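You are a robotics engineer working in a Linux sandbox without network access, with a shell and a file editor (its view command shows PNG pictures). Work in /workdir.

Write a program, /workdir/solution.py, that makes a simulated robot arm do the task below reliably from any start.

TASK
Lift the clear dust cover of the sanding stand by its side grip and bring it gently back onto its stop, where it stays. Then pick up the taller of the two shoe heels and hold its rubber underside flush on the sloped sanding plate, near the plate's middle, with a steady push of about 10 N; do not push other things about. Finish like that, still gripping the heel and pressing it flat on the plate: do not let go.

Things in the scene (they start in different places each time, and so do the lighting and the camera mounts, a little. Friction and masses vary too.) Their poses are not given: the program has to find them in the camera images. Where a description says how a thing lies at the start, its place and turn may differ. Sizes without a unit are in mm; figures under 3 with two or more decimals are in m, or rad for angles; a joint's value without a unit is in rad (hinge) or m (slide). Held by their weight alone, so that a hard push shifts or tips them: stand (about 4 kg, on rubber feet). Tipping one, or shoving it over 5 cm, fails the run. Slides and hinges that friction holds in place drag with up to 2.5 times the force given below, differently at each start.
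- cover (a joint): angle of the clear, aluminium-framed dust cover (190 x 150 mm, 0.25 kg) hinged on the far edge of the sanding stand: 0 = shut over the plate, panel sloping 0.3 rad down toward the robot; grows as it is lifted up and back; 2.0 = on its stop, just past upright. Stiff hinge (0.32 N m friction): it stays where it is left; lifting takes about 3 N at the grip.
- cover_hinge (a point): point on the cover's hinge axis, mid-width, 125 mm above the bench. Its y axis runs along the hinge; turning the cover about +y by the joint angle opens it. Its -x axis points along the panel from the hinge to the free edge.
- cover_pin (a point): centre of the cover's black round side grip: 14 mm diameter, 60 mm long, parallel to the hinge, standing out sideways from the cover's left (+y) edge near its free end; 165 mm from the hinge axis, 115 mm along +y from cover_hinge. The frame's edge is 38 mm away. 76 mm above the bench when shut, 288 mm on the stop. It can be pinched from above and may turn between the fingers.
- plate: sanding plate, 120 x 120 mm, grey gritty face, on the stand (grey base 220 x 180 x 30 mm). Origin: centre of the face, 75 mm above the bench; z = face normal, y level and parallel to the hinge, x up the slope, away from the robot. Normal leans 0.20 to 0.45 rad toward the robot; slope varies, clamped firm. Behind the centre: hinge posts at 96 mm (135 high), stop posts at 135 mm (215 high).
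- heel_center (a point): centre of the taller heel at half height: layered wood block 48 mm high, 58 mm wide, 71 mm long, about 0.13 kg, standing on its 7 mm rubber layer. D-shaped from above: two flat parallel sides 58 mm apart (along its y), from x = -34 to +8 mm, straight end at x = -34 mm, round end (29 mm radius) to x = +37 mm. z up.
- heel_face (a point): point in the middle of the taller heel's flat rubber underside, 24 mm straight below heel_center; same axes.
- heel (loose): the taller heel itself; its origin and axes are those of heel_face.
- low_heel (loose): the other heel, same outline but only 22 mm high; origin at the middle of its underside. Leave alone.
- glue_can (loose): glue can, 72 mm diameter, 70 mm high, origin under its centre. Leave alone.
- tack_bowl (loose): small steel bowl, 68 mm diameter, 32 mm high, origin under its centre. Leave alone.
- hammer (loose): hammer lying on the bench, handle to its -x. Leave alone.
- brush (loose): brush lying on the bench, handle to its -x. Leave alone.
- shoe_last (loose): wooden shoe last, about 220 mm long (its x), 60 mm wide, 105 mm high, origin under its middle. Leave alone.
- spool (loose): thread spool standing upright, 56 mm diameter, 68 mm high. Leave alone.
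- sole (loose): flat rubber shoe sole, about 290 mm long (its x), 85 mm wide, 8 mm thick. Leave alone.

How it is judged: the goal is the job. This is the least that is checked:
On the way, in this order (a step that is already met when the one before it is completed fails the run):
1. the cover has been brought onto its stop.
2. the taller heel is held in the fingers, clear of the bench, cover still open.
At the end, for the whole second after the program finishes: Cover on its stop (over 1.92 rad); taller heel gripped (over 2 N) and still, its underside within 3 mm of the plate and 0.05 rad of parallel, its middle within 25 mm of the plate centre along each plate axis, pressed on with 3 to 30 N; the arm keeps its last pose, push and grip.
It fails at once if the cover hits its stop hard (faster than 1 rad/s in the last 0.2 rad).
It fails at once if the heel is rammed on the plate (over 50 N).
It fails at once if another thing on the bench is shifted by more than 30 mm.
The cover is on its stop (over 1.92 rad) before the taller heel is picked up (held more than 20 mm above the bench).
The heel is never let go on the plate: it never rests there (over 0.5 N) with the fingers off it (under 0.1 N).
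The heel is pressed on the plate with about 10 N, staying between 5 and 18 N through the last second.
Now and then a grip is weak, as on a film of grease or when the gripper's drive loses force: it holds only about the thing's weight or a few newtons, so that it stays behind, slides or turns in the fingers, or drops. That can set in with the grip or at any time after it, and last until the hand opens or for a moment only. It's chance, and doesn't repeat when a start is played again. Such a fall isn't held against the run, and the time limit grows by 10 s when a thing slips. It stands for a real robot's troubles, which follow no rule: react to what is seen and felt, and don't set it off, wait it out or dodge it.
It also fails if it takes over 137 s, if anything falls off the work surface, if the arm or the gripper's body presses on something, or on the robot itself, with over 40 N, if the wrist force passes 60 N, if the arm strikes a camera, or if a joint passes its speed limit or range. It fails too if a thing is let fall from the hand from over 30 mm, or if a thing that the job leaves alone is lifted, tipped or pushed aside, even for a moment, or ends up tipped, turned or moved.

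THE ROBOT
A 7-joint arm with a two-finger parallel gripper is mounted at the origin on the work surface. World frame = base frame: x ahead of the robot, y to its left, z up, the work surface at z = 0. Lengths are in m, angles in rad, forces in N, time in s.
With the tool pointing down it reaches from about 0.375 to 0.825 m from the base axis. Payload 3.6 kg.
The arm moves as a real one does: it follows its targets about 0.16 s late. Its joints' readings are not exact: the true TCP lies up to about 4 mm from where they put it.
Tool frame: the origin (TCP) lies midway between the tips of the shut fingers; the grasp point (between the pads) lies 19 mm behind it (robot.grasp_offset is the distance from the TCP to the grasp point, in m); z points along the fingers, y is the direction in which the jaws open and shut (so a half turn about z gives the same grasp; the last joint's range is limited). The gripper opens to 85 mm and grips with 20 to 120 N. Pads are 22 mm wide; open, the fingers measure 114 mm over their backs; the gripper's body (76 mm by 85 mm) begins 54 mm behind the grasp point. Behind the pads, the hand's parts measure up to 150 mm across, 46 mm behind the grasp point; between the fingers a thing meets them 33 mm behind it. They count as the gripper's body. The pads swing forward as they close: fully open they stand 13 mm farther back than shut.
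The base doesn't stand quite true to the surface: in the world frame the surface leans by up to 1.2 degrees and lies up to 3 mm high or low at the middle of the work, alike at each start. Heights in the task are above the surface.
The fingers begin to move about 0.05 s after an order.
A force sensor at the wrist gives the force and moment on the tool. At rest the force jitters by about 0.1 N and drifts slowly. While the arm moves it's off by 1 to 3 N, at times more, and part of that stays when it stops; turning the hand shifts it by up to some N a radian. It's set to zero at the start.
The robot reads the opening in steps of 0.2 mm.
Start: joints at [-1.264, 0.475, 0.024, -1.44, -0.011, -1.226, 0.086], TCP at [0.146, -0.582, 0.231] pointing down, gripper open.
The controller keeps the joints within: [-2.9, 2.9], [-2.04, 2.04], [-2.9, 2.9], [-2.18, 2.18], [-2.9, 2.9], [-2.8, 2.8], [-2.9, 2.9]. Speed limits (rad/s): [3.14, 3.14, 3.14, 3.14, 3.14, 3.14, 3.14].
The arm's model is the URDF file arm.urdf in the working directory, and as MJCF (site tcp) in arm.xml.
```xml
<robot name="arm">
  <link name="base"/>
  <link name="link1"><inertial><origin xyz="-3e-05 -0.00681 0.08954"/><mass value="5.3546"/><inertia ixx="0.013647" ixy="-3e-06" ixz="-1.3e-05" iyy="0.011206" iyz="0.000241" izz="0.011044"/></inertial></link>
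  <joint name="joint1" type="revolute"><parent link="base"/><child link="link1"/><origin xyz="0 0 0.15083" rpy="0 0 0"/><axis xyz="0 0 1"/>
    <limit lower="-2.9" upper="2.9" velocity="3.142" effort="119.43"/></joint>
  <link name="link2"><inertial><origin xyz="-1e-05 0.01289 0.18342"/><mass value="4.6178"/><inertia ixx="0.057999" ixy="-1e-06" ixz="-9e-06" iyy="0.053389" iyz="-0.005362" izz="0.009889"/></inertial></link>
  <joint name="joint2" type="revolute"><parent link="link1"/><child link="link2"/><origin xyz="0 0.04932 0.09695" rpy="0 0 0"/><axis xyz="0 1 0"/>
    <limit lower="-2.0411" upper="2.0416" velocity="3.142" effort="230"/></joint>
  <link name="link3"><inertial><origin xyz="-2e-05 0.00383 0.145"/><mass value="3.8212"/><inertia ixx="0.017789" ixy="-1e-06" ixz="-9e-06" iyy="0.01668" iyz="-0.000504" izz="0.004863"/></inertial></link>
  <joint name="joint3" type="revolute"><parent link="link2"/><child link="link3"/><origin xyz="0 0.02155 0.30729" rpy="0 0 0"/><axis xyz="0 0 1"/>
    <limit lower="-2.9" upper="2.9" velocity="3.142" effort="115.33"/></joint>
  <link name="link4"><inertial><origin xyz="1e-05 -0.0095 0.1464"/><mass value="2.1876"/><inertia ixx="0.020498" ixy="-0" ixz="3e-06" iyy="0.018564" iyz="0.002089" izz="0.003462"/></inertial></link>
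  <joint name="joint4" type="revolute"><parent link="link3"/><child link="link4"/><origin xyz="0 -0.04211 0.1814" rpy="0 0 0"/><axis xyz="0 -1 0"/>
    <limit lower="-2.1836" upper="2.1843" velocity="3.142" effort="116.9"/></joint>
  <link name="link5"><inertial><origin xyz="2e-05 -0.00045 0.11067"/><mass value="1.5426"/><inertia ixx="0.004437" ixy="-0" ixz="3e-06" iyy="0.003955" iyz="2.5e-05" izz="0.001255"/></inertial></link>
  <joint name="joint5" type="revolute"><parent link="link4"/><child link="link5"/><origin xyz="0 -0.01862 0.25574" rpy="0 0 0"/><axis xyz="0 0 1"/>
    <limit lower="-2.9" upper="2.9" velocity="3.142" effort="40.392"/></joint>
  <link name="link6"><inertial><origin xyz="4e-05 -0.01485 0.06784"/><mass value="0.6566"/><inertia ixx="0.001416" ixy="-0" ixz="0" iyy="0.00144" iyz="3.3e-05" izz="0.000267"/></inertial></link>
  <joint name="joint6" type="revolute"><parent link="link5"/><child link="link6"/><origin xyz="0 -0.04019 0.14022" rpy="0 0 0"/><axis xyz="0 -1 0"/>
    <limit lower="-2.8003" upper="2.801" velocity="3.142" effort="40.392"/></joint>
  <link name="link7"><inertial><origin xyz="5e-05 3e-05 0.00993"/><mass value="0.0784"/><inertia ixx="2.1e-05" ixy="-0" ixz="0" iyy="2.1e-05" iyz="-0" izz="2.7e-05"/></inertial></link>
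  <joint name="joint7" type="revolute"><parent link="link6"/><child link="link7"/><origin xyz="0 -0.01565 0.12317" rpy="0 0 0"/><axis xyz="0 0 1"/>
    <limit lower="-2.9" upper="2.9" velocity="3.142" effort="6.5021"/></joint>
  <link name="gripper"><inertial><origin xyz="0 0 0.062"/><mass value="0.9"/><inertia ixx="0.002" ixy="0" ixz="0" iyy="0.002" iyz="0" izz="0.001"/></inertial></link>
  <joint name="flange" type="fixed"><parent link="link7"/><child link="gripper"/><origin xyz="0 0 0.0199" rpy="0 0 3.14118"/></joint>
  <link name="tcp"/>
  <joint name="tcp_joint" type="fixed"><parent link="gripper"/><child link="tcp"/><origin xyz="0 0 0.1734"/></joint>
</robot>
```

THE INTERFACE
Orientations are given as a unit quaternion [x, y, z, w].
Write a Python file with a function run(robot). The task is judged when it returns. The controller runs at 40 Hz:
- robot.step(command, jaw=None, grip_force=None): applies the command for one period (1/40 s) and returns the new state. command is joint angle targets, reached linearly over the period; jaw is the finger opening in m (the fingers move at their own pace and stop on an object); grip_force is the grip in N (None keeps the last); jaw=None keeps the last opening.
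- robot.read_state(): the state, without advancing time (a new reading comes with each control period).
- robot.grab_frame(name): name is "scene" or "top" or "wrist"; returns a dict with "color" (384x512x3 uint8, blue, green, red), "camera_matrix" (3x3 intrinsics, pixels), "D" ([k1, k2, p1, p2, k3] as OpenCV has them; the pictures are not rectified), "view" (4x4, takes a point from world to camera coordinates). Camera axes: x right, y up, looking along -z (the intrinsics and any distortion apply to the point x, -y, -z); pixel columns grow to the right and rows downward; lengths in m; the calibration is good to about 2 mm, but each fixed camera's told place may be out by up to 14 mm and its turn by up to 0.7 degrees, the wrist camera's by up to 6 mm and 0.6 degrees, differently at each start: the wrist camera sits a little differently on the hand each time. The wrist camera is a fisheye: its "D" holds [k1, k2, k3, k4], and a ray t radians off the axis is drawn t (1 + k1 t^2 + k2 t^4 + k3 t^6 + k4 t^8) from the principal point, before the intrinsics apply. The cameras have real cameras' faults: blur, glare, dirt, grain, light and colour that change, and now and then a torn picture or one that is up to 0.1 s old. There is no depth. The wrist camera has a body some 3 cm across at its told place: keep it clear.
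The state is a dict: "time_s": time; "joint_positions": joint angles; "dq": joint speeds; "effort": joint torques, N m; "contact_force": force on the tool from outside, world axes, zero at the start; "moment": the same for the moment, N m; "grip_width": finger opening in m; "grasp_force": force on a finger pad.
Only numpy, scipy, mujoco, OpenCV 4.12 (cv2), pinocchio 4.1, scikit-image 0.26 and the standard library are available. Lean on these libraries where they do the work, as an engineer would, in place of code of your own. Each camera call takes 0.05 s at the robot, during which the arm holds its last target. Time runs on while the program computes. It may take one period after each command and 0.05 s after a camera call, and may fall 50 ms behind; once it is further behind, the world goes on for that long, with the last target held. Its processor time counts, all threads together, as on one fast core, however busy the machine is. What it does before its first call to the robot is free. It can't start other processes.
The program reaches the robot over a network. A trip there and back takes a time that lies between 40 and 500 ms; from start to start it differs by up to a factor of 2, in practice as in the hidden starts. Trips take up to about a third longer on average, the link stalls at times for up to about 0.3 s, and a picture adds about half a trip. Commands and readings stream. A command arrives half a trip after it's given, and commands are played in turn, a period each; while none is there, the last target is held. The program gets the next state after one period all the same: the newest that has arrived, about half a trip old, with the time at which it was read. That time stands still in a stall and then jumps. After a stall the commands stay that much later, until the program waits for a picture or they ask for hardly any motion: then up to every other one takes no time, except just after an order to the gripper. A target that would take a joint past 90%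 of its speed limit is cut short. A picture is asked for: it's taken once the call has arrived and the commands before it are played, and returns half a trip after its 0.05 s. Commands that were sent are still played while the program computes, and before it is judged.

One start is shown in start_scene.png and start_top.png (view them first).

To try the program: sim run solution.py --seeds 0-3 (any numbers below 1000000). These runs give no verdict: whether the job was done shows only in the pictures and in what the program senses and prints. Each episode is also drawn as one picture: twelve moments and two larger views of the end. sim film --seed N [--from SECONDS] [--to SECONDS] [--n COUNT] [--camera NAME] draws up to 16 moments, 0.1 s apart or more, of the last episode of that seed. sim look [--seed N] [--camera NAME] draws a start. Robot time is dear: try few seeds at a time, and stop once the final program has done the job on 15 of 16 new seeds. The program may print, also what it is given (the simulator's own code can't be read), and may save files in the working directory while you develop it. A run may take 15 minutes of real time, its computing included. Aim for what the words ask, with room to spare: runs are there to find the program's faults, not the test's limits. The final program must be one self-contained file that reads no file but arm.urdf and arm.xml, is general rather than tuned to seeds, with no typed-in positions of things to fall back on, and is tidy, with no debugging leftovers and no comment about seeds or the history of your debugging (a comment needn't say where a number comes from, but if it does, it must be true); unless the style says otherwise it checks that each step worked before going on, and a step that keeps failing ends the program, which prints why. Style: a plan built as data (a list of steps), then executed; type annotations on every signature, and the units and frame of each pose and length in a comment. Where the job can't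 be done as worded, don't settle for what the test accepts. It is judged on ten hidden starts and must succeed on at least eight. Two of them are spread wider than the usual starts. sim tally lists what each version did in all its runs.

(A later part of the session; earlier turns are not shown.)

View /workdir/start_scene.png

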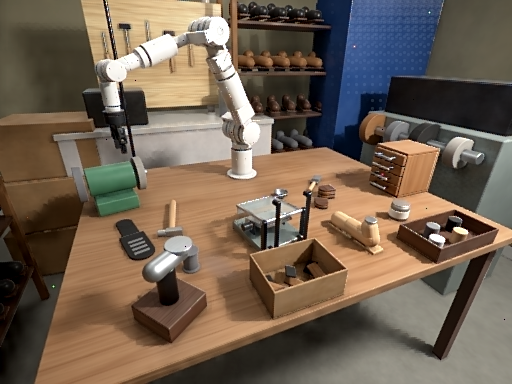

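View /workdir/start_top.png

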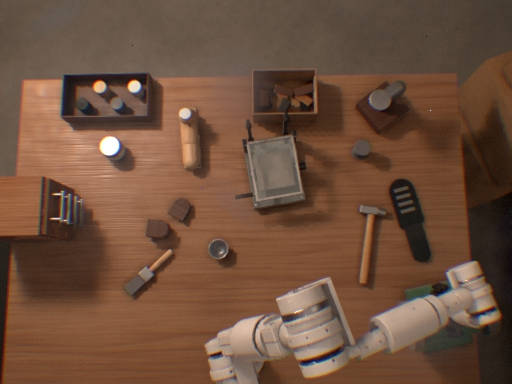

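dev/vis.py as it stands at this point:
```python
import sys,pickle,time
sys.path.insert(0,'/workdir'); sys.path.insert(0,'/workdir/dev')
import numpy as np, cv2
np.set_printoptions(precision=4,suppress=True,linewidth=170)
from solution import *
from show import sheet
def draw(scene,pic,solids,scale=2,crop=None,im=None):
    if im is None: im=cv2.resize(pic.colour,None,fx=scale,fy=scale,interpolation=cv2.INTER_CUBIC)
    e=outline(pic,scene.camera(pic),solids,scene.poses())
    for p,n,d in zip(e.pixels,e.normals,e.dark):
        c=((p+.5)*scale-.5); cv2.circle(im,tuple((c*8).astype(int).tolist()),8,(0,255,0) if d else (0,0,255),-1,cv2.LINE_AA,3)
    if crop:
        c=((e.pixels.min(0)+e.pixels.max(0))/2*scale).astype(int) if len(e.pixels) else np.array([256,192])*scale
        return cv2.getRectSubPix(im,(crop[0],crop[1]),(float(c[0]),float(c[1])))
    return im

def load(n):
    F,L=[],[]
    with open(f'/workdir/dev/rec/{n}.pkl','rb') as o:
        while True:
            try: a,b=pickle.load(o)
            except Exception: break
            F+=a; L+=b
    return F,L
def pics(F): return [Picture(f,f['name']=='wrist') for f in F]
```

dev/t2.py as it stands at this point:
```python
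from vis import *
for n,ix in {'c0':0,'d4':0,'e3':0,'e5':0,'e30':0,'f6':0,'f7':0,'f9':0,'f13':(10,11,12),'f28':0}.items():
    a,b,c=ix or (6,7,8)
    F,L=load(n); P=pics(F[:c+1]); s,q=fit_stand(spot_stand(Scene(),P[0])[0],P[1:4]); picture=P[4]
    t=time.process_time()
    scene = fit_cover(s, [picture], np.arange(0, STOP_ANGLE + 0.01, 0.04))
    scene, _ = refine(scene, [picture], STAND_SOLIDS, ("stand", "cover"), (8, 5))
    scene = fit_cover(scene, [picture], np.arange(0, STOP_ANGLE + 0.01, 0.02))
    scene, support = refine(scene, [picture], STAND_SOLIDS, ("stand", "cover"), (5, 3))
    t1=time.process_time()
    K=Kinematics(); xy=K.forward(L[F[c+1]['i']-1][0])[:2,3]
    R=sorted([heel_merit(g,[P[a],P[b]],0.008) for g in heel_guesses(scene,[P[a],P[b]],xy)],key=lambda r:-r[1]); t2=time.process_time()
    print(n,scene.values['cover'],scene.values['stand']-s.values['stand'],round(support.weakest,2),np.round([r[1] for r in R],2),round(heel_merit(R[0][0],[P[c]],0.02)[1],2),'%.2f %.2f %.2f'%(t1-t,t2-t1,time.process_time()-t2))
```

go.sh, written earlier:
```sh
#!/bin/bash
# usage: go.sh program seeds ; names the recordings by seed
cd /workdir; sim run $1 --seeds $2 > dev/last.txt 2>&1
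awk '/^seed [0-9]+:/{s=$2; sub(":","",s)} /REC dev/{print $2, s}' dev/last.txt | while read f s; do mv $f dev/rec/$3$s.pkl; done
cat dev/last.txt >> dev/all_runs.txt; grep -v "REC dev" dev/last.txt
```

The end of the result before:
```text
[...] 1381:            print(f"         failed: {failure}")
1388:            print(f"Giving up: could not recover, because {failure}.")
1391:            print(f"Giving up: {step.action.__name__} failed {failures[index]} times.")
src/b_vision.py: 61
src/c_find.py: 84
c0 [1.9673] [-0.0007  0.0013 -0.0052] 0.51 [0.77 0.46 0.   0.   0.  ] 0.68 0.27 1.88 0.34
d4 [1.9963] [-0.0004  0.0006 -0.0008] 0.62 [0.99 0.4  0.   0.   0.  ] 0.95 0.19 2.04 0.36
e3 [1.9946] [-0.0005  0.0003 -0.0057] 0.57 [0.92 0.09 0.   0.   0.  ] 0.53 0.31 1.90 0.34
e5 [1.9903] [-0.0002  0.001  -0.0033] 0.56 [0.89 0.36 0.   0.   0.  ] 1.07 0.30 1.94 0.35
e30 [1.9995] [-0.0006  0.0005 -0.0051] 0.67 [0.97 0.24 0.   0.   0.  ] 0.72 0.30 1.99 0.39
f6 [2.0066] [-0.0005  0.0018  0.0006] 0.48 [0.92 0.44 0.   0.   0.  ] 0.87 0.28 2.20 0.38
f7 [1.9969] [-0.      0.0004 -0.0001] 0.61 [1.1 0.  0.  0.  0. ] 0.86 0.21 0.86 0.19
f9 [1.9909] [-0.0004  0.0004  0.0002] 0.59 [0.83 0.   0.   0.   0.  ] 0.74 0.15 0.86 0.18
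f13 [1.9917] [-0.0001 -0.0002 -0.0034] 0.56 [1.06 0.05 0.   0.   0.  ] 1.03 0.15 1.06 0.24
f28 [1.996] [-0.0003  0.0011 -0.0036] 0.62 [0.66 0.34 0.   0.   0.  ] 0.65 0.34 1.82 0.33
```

```bash
cd /workdir && dev/go.sh dev/prog.py 25,6,36,1 h
```

```text
seed 25: ran (74.34 s, 2.64 s of it while the program computed)
  peaks : {'wrist_N': 18.12, 'joint_speed': 0.6}
      0.0 s  survey_bench
        spot_stand (([ 0.5365, -0.3095, -0.08  ]), 0.61)
      0.0 s  locate_stand
        fit_stand ([([ 0.0036, -0.0027, -0.0012, -0.0037,  0.0078, -0.0078]), ([ 0.0008, -0.0146, -0.0044]), ([ 0.5501, -0.3123, -0.0524]), ([0.0587])], 0.55)
      9.1 s  grip_pin
     14.3 s  swing_cover
     23.2 s  release_pin
     24.4 s  measure_cover
     26.9 s  check_cover
     26.9 s  measure_plate
     30.1 s  find_heel
        heel_merit (([0.5212, 0.2034, 1.7044]), 0.21)
        heel_merit (([ 0.6145,  0.3326, -2.1461]), 0.99)
        heel_merit (([0.6499, 0.4346, 5.5186]), 0.0)
        heel_merit (([ 0.5333,  0.5777, -1.2303]), 0.0)
        heel_merit (([0.4919, 0.6283, 0.0898]), 0.0)
     37.4 s  aim_at_heel
        choose_hold (True, ([ 0., -0., -1.]), 0.0, 'cover', ([2.0046]), 'stand', ([ 0.5492, -0.3122, -0.0531]), 'slope', ([0.184]))
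        heel_merit (([ 0.6147,  0.3311, -2.1317]), 1.01)
     41.6 s  grip_heel
     46.0 s  lift_heel
        stripes 0.92 0.40
     47.4 s  carry_heel
        stripes 0.70 0.33
     54.9 s  press_flush
        lower (True, 61.0)
        build_push (61.3, ([30.9796, -8.9535,  1.6214]), 8.1)
        lower (True, 64.4)
        build_push (64.7, ([-26.1515, -15.4739,   0.6507]), 7.8)
        lower (True, 67.7)
        build_push (71.9, ([ -2.4969, -21.7762,   1.2632]), 10.8)
     71.9 s  hold_still
    The heel is flush on the plate, pressed on with 10.8 N.
seed 6: ran (83.47 s, 2.67 s of it while the program computed)
  peaks : {'wrist_N': 15.85, 'joint_speed': 0.43}
      0.0 s  survey_bench
        spot_stand (([ 0.5435, -0.2015, -0.08  ]), 0.51)
      0.0 s  locate_stand
        fit_stand ([([-0.0017, -0.001 ,  0.0026,  0.0017,  0.0046, -0.0027]), ([ 0.0009, -0.013 , -0.0052]), ([ 0.5457, -0.2006, -0.0555]), ([0.204])], 0.55)
      9.8 s  grip_pin
     15.3 s  swing_cover
     24.4 s  release_pin
     25.7 s  measure_cover
     27.5 s  check_cover
     27.5 s  measure_plate
     31.0 s  find_heel
        heel_merit (([ 0.4131,  0.4442, -0.4198]), 0.83)
        heel_merit (([0.5359, 0.1984, 3.5634]), 0.0)
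        heel_merit (([0.4444, 0.5856, 1.9579]), 0.0)
        heel_merit (([0.6864, 0.3634, 1.6814]), 0.0)
        heel_merit (([0.645 , 0.2273, 2.9118]), 0.46)
     39.8 s  aim_at_heel
        choose_hold (True, ([ 0., -0., -1.]), 0.0, 'cover', ([2.0061]), 'stand', ([ 0.5448, -0.1999, -0.0569]), 'slope', ([0.467]))
        heel_merit (([ 0.4144,  0.4441, -0.4178]), 0.78)
     43.4 s  grip_heel
     48.4 s  lift_heel
        stripes 0.27 0.25
     50.1 s  carry_heel
        stripes 0.14 0.17
     57.7 s  press_flush
        lower (False, 65.2)
        lower (True, 68.8)
        build_push (69.0, ([-31.1565, -15.1401,   2.5154]), 8.7)
        lower (True, 72.5)
        build_push (72.8, ([31.8253, -8.0599,  1.0478]), 9.2)
        lower (True, 75.4)
        build_push (76.6, ([11.3217,  2.7826,  1.6895]), 12.8)
        lower (True, 79.7)
        build_push (81.0, ([7.9692, 6.3696, 1.7795]), 10.5)
     81.0 s  hold_still
    The heel is flush on the plate, pressed on with 10.5 N.
seed 36: ran (68.05 s, 2.12 s of it while the program computed)
  peaks : {'wrist_N': 14.6, 'joint_speed': 0.44}
      0.0 s  survey_bench
        spot_stand (([ 0.5865, -0.2205, -0.    ]), 0.62)
      0.0 s  locate_stand
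        fit_stand ([([-0.0009,  0.001 , -0.0043, -0.007 ,  0.    ,  0.0037]), ([ 0.0021, -0.01  , -0.006 ]), ([ 0.5925, -0.2168, -0.053 ]), ([0.1618])], 0.6)
      9.5 s  grip_pin
     14.7 s  swing_cover
     24.2 s  release_pin
     25.6 s  measure_cover
     27.5 s  check_cover
     27.5 s  measure_plate
     30.6 s  find_heel
        heel_merit (([ 0.5064,  0.2842, -0.6236]), 0.96)
        heel_merit (([ 0.5228,  0.19  , -1.5955]), 0.0)
        heel_merit (([0.646 , 0.3559, 1.5988]), 0.45)
        heel_merit (([0.6316, 0.2983, 2.8246]), 0.0)
        heel_merit (([ 0.4715,  0.5608, -3.1421]), 0.0)
     37.7 s  aim_at_heel
        choose_hold (True, ([ 0., -0., -1.]), 0.0, 'cover', ([1.9956]), 'stand', ([ 0.5924, -0.2166, -0.0585]), 'slope', ([0.38]))
        heel_merit (([ 0.5066,  0.2833, -0.6189]), 1.14)
     40.8 s  grip_heel
     45.3 s  lift_heel
        stripes 0.83 0.34
     46.8 s  carry_heel
        stripes 0.67 0.32
     53.0 s  press_flush
        lower (True, 58.2)
        build_push (58.5, ([-29.4351,  12.7327,   3.7612]), 8.8)
        lower (True, 61.6)
        build_push (61.9, ([29.2602, -1.2923,  2.9813]), 9.0)
        lower (True, 64.4)
        build_push (65.6, ([ 3.6801, -8.8959,  3.4657]), 11.1)
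     65.6 s  hold_still
    The heel is flush on the plate, pressed on with 11.1 N.
seed 1: ran (73.52 s, 2.73 s of it while the program computed)
  peaks : {'wrist_N': 14.58, 'joint_speed': 0.45}
      0.0 s  survey_bench
        spot_stand (([ 0.5755, -0.0085,  0.16  ]), 0.65)
      0.0 s  locate_stand
        fit_stand ([([ 0.0053, -0.0053, -0.0011, -0.0028,  0.0007,  0.002 ]), ([-0.0025, -0.0078, -0.003 ]), ([ 0.5907, -0.0343,  0.1699]), ([0.1418])], 0.52)
     10.9 s  grip_pin
     16.7 s  swing_cover
     26.6 s  release_pin
     28.0 s  measure_cover
     30.5 s  check_cover
     30.5 s  measure_plate
     34.0 s  find_heel
        heel_merit (([0.5067, 0.3484, 0.2316]), 0.47)
        heel_merit (([ 0.5352,  0.2514, -2.4   ]), 0.94)
        heel_merit (([ 0.5997,  0.2352, -3.2054]), 0.0)
        heel_merit (([0.668 , 0.2345, 2.8256]), 0.0)
        heel_merit (([ 0.6168,  0.4138, -1.7218]), 0.0)
     42.0 s  aim_at_heel
        choose_hold (True, ([ 0.,  0., -1.]), 3.14, 'cover', ([2.0001]), 'stand', ([ 0.5915, -0.0339,  0.161 ]), 'slope', ([0.2834]))
        heel_merit (([ 0.5368,  0.2521, -2.3997]), 0.95)
     45.9 s  grip_heel
     51.2 s  lift_heel
        stripes 0.95 0.50
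     53.2 s  carry_heel
        stripes 0.79 0.52
     58.4 s  press_flush
        lower (True, 65.0)
        build_push (66.2, ([6.7017, 1.3154, 3.3451]), 14.4)
        lower (True, 69.7)
        build_push (70.9, ([-0.6902, 10.1672,  3.2558]), 8.9)
     70.9 s  hold_still
    The heel is flush on the plate, pressed on with 8.9 N.
4 run
```

```bash
cd /workdir && ls -t pics | head -4; sim film --seed 25 --from 42 --to 49 --n 8 --camera wrist; cat > dev/t2.py <<'E'
from vis import *
for n,(a,b) in {'h25':(42.5,48.5),'h36':(42,48)}.items():
    F,L=load(n); K=Kinematics(); print(n)
    for q,s,j,g in L[::6]:
        if a<s['time_s']<b: print('  %.2f z %.3f w %.1f g %.0f'%(s['time_s'],K.forward(s['joint_positions'])[2,3],s['grip_width']*1e3,s['grasp_force']),np.round(s['contact_force'],1),np.round(s['moment'],2))
E
python3 dev/t2.py
```

```text
film_23_36.png
film_23_25.png
film_23_6.png
film_23_1.png
picture: /workdir/pics/part_1_25.png
h25
  42.58 z 0.227 w 72.0 g 0 [-0.4  0.2  0.2] [ 0.01 -0.01  0.01]
  42.72 z 0.227 w 72.0 g 0 [-0.5  0.1  0.2] [0.01 0.   0.  ]
  42.88 z 0.217 w 72.0 g 0 [0.1 0.2 0.5] [ 0.03 -0.04  0.  ]
  43.03 z 0.205 w 72.0 g 0 [-0.4 -0.2 -0.5] [0. 0. 0.]
  43.17 z 0.194 w 72.0 g 0 [-0.6 -0.2 -0.1] [-0.02  0.02 -0.  ]
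  43.33 z 0.191 w 72.0 g 0 [-0.3  0.1  0.3] [0.01 0.   0.  ]
  43.48 z 0.187 w 72.0 g 0 [-0.   0.5  0.4] [ 0.01 -0.   -0.  ]
  43.63 z 0.173 w 72.0 g 0 [-0.   0.   0.9] [ 0.01 -0.    0.  ]
  43.77 z 0.146 w 72.0 g 0 [0.1 0.6 1. ] [ 0.  0. -0.]
  43.92 z 0.108 w 72.0 g 0 [ 0.1  0.3 -0.4] [ 0.  0. -0.]
  44.07 z 0.079 w 72.0 g 0 [-0.1  0.4 -1.4] [ 0. -0. -0.]
  44.23 z 0.059 w 72.0 g 0 [ 0.2  0.1 -0.2] [ 0.01 -0.   -0.  ]
  44.38 z 0.054 w 72.0 g 0 [-0.5  0.4  0.2] [ 0.   -0.01 -0.  ]
  44.53 z 0.051 w 72.0 g 0 [-0.6  0.4  0.4] [ 0.01 -0.01  0.  ]
  44.68 z 0.043 w 72.0 g 0 [-0.5  0.9  0.3] [ 0. -0. -0.]
  44.83 z 0.033 w 72.0 g 0 [-0.   0.2  0.2] [ 0.01 -0.    0.  ]
  44.98 z 0.022 w 72.0 g 0 [-0.3 -0.2  0.7] [ 0.   -0.01 -0.  ]
  45.13 z 0.015 w 72.0 g 0 [-0.1 -0.1 -0.2] [ 0.02 -0.   -0.01]
  45.27 z 0.013 w 72.0 g 0 [-0.1  0.3  0.2] [-0.   -0.   -0.01]
  45.42 z 0.012 w 72.0 g 0 [-0.2  0.3  0.3] [ 0.01 -0.   -0.  ]
  45.58 z 0.012 w 72.0 g 0 [-0.   0.4  0.3] [ 0.01  0.01 -0.01]
  45.73 z 0.013 w 57.1 g 70 [ 1.3  3.6 29.8] [ 0.46  0.61 -0.06]
  45.88 z 0.013 w 57.1 g 67 [ 0.3  1.9 10.4] [ 0.14  0.24 -0.02]
  46.52 z 0.013 w 57.1 g 67 [0.2 1.9 9.7] [ 0.11  0.21 -0.01]
  46.68 z 0.013 w 57.1 g 67 [0.2 1.7 9.7] [ 0.11  0.21 -0.02]
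  46.83 z 0.013 w 57.1 g 67 [0.3 1.6 9.5] [ 0.11  0.21 -0.02]
  46.98 z 0.013 w 57.1 g 67 [0.3 1.6 9.7] [ 0.11  0.21 -0.02]
  47.13 z 0.013 w 57.1 g 67 [2.4 2.1 7.1] [ 0.16 -0.23  0.  ]
  47.28 z 0.015 w 57.1 g 66 [-0.4  0.2 -1. ] [ 0.   -0.01 -0.  ]
  47.43 z 0.022 w 57.1 g 66 [ 0.1  0.7 -0.4] [ 0.02 -0.01 -0.  ]
  48.09 z 0.026 w 57.1 g 66 [-0.1  0.2 -1. ] [ 0.01 -0.01 -0.  ]
  48.24 z 0.026 w 57.1 g 66 [-0.2  0.4 -1. ] [-0.   -0.01 -0.  ]
  48.38 z 0.026 w 57.1 g 66 [-0.1  0.4 -1.2] [ 0.01 -0.02 -0.01]
h36
  42.12 z 0.227 w 72.0 g 0 [-1.6 -0.4  0.8] [-0.09  0.14 -0.01]
  42.28 z 0.213 w 72.0 g 0 [ 1.2 -0.2 -0.1] [ 0.01 -0.01 -0.01]
  42.43 z 0.199 w 72.0 g 0 [ 2.4 -0.2 -1.6] [-0.03 -0.19  0.  ]
  42.56 z 0.195 w 72.0 g 0 [-0.8  1.9 -0.5] [ 0.15  0.09 -0.01]
  42.73 z 0.191 w 72.0 g 0 [0.2 0.4 1.2] [ 0.03 -0.   -0.  ]
  42.88 z 0.174 w 72.0 g 0 [0.5 0.8 0.5] [ 0.02  0.01 -0.  ]
  43.03 z 0.144 w 72.0 g 0 [-0.5  0.4  1. ] [ 0.02 -0.   -0.  ]
  43.18 z 0.108 w 72.0 g 0 [0.1 1.2 0.5] [ 0.02 -0.01  0.  ]
  43.33 z 0.078 w 72.0 g 0 [ 0.1  1.  -0.5] [ 0.01 -0.01 -0.  ]
  43.48 z 0.061 w 72.0 g 0 [ 0.3  0.4 -0.9] [ 0.01 -0.01 -0.  ]
  43.63 z 0.056 w 72.0 g 0 [ 0.1  0.7 -0.2] [ 0.01  0.   -0.01]
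  43.78 z 0.054 w 72.0 g 0 [0.1 0.7 0.3] [ 0.01 -0.   -0.  ]
  43.93 z 0.047 w 72.0 g 0 [0.7 0.4 0. ] [ 0.01 -0.   -0.  ]
  44.08 z 0.037 w 72.0 g 0 [ 0.3  0.  -0.2] [ 0.01 -0.   -0.  ]
  44.23 z 0.027 w 72.0 g 0 [ 0.3  0.4 -0.2] [ 0.01 -0.    0.01]
  44.38 z 0.018 w 72.0 g 0 [ 0.5  0.4 -0.5] [ 0.01 -0.   -0.  ]
  44.53 z 0.016 w 72.0 g 0 [ 0.3  0.6 -0.3] [ 0.02 -0.01 -0.01]
  44.68 z 0.015 w 72.0 g 0 [0.3 0.6 0.1] [ 0.02 -0.   -0.  ]
  44.83 z 0.015 w 72.0 g 0 [0.1 0.6 0.1] [ 0.01 -0.   -0.  ]
  44.98 z 0.015 w 61.5 g 0 [ 0.1  0.7 -0.2] [0.02 0.   0.  ]
  45.12 z 0.015 w 57.0 g 68 [ 0.4  1.6 10.4] [0.1 0.1 0. ]
  45.28 z 0.015 w 57.0 g 69 [ 0.6  2.  14.3] [ 0.01  0.18 -0.01]
  45.99 z 0.015 w 57.0 g 69 [ 0.5  2.1 14.1] [0.03 0.18 0.  ]
  46.12 z 0.015 w 57.0 g 69 [ 0.5  2.  14.3] [ 0.03  0.18 -0.01]
  46.29 z 0.015 w 57.0 g 69 [ 0.6  2.1 14.2] [ 0.03  0.17 -0.  ]
  46.43 z 0.015 w 57.0 g 69 [ 0.5  2.2 14. ] [0.02 0.18 0.  ]
  46.59 z 0.016 w 57.0 g 67 [ 0.4  0.6 -2.3] [ 0.02  0.01 -0.01]
  46.73 z 0.021 w 57.0 g 67 [-0.1  0.6 -1.3] [0.01 0.01 0.  ]
  47.46 z 0.029 w 57.0 g 67 [ 0.3  0.4 -1.1] [ 0.01 -0.   -0.  ]
  47.61 z 0.029 w 57.0 g 67 [ 0.5  0.4 -1.4] [0.01 0.   0.  ]
  47.75 z 0.029 w 57.0 g 67 [ 0.3  0.4 -1.3] [ 0.01  0.   -0.  ]
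  47.89 z 0.029 w 57.0 g 67 [ 0.2  0.4 -1.5] [ 0.01 -0.01 -0.01]
```

View /workdir/pics/film_23_25.png

View /workdir/pics/part_1_25.png

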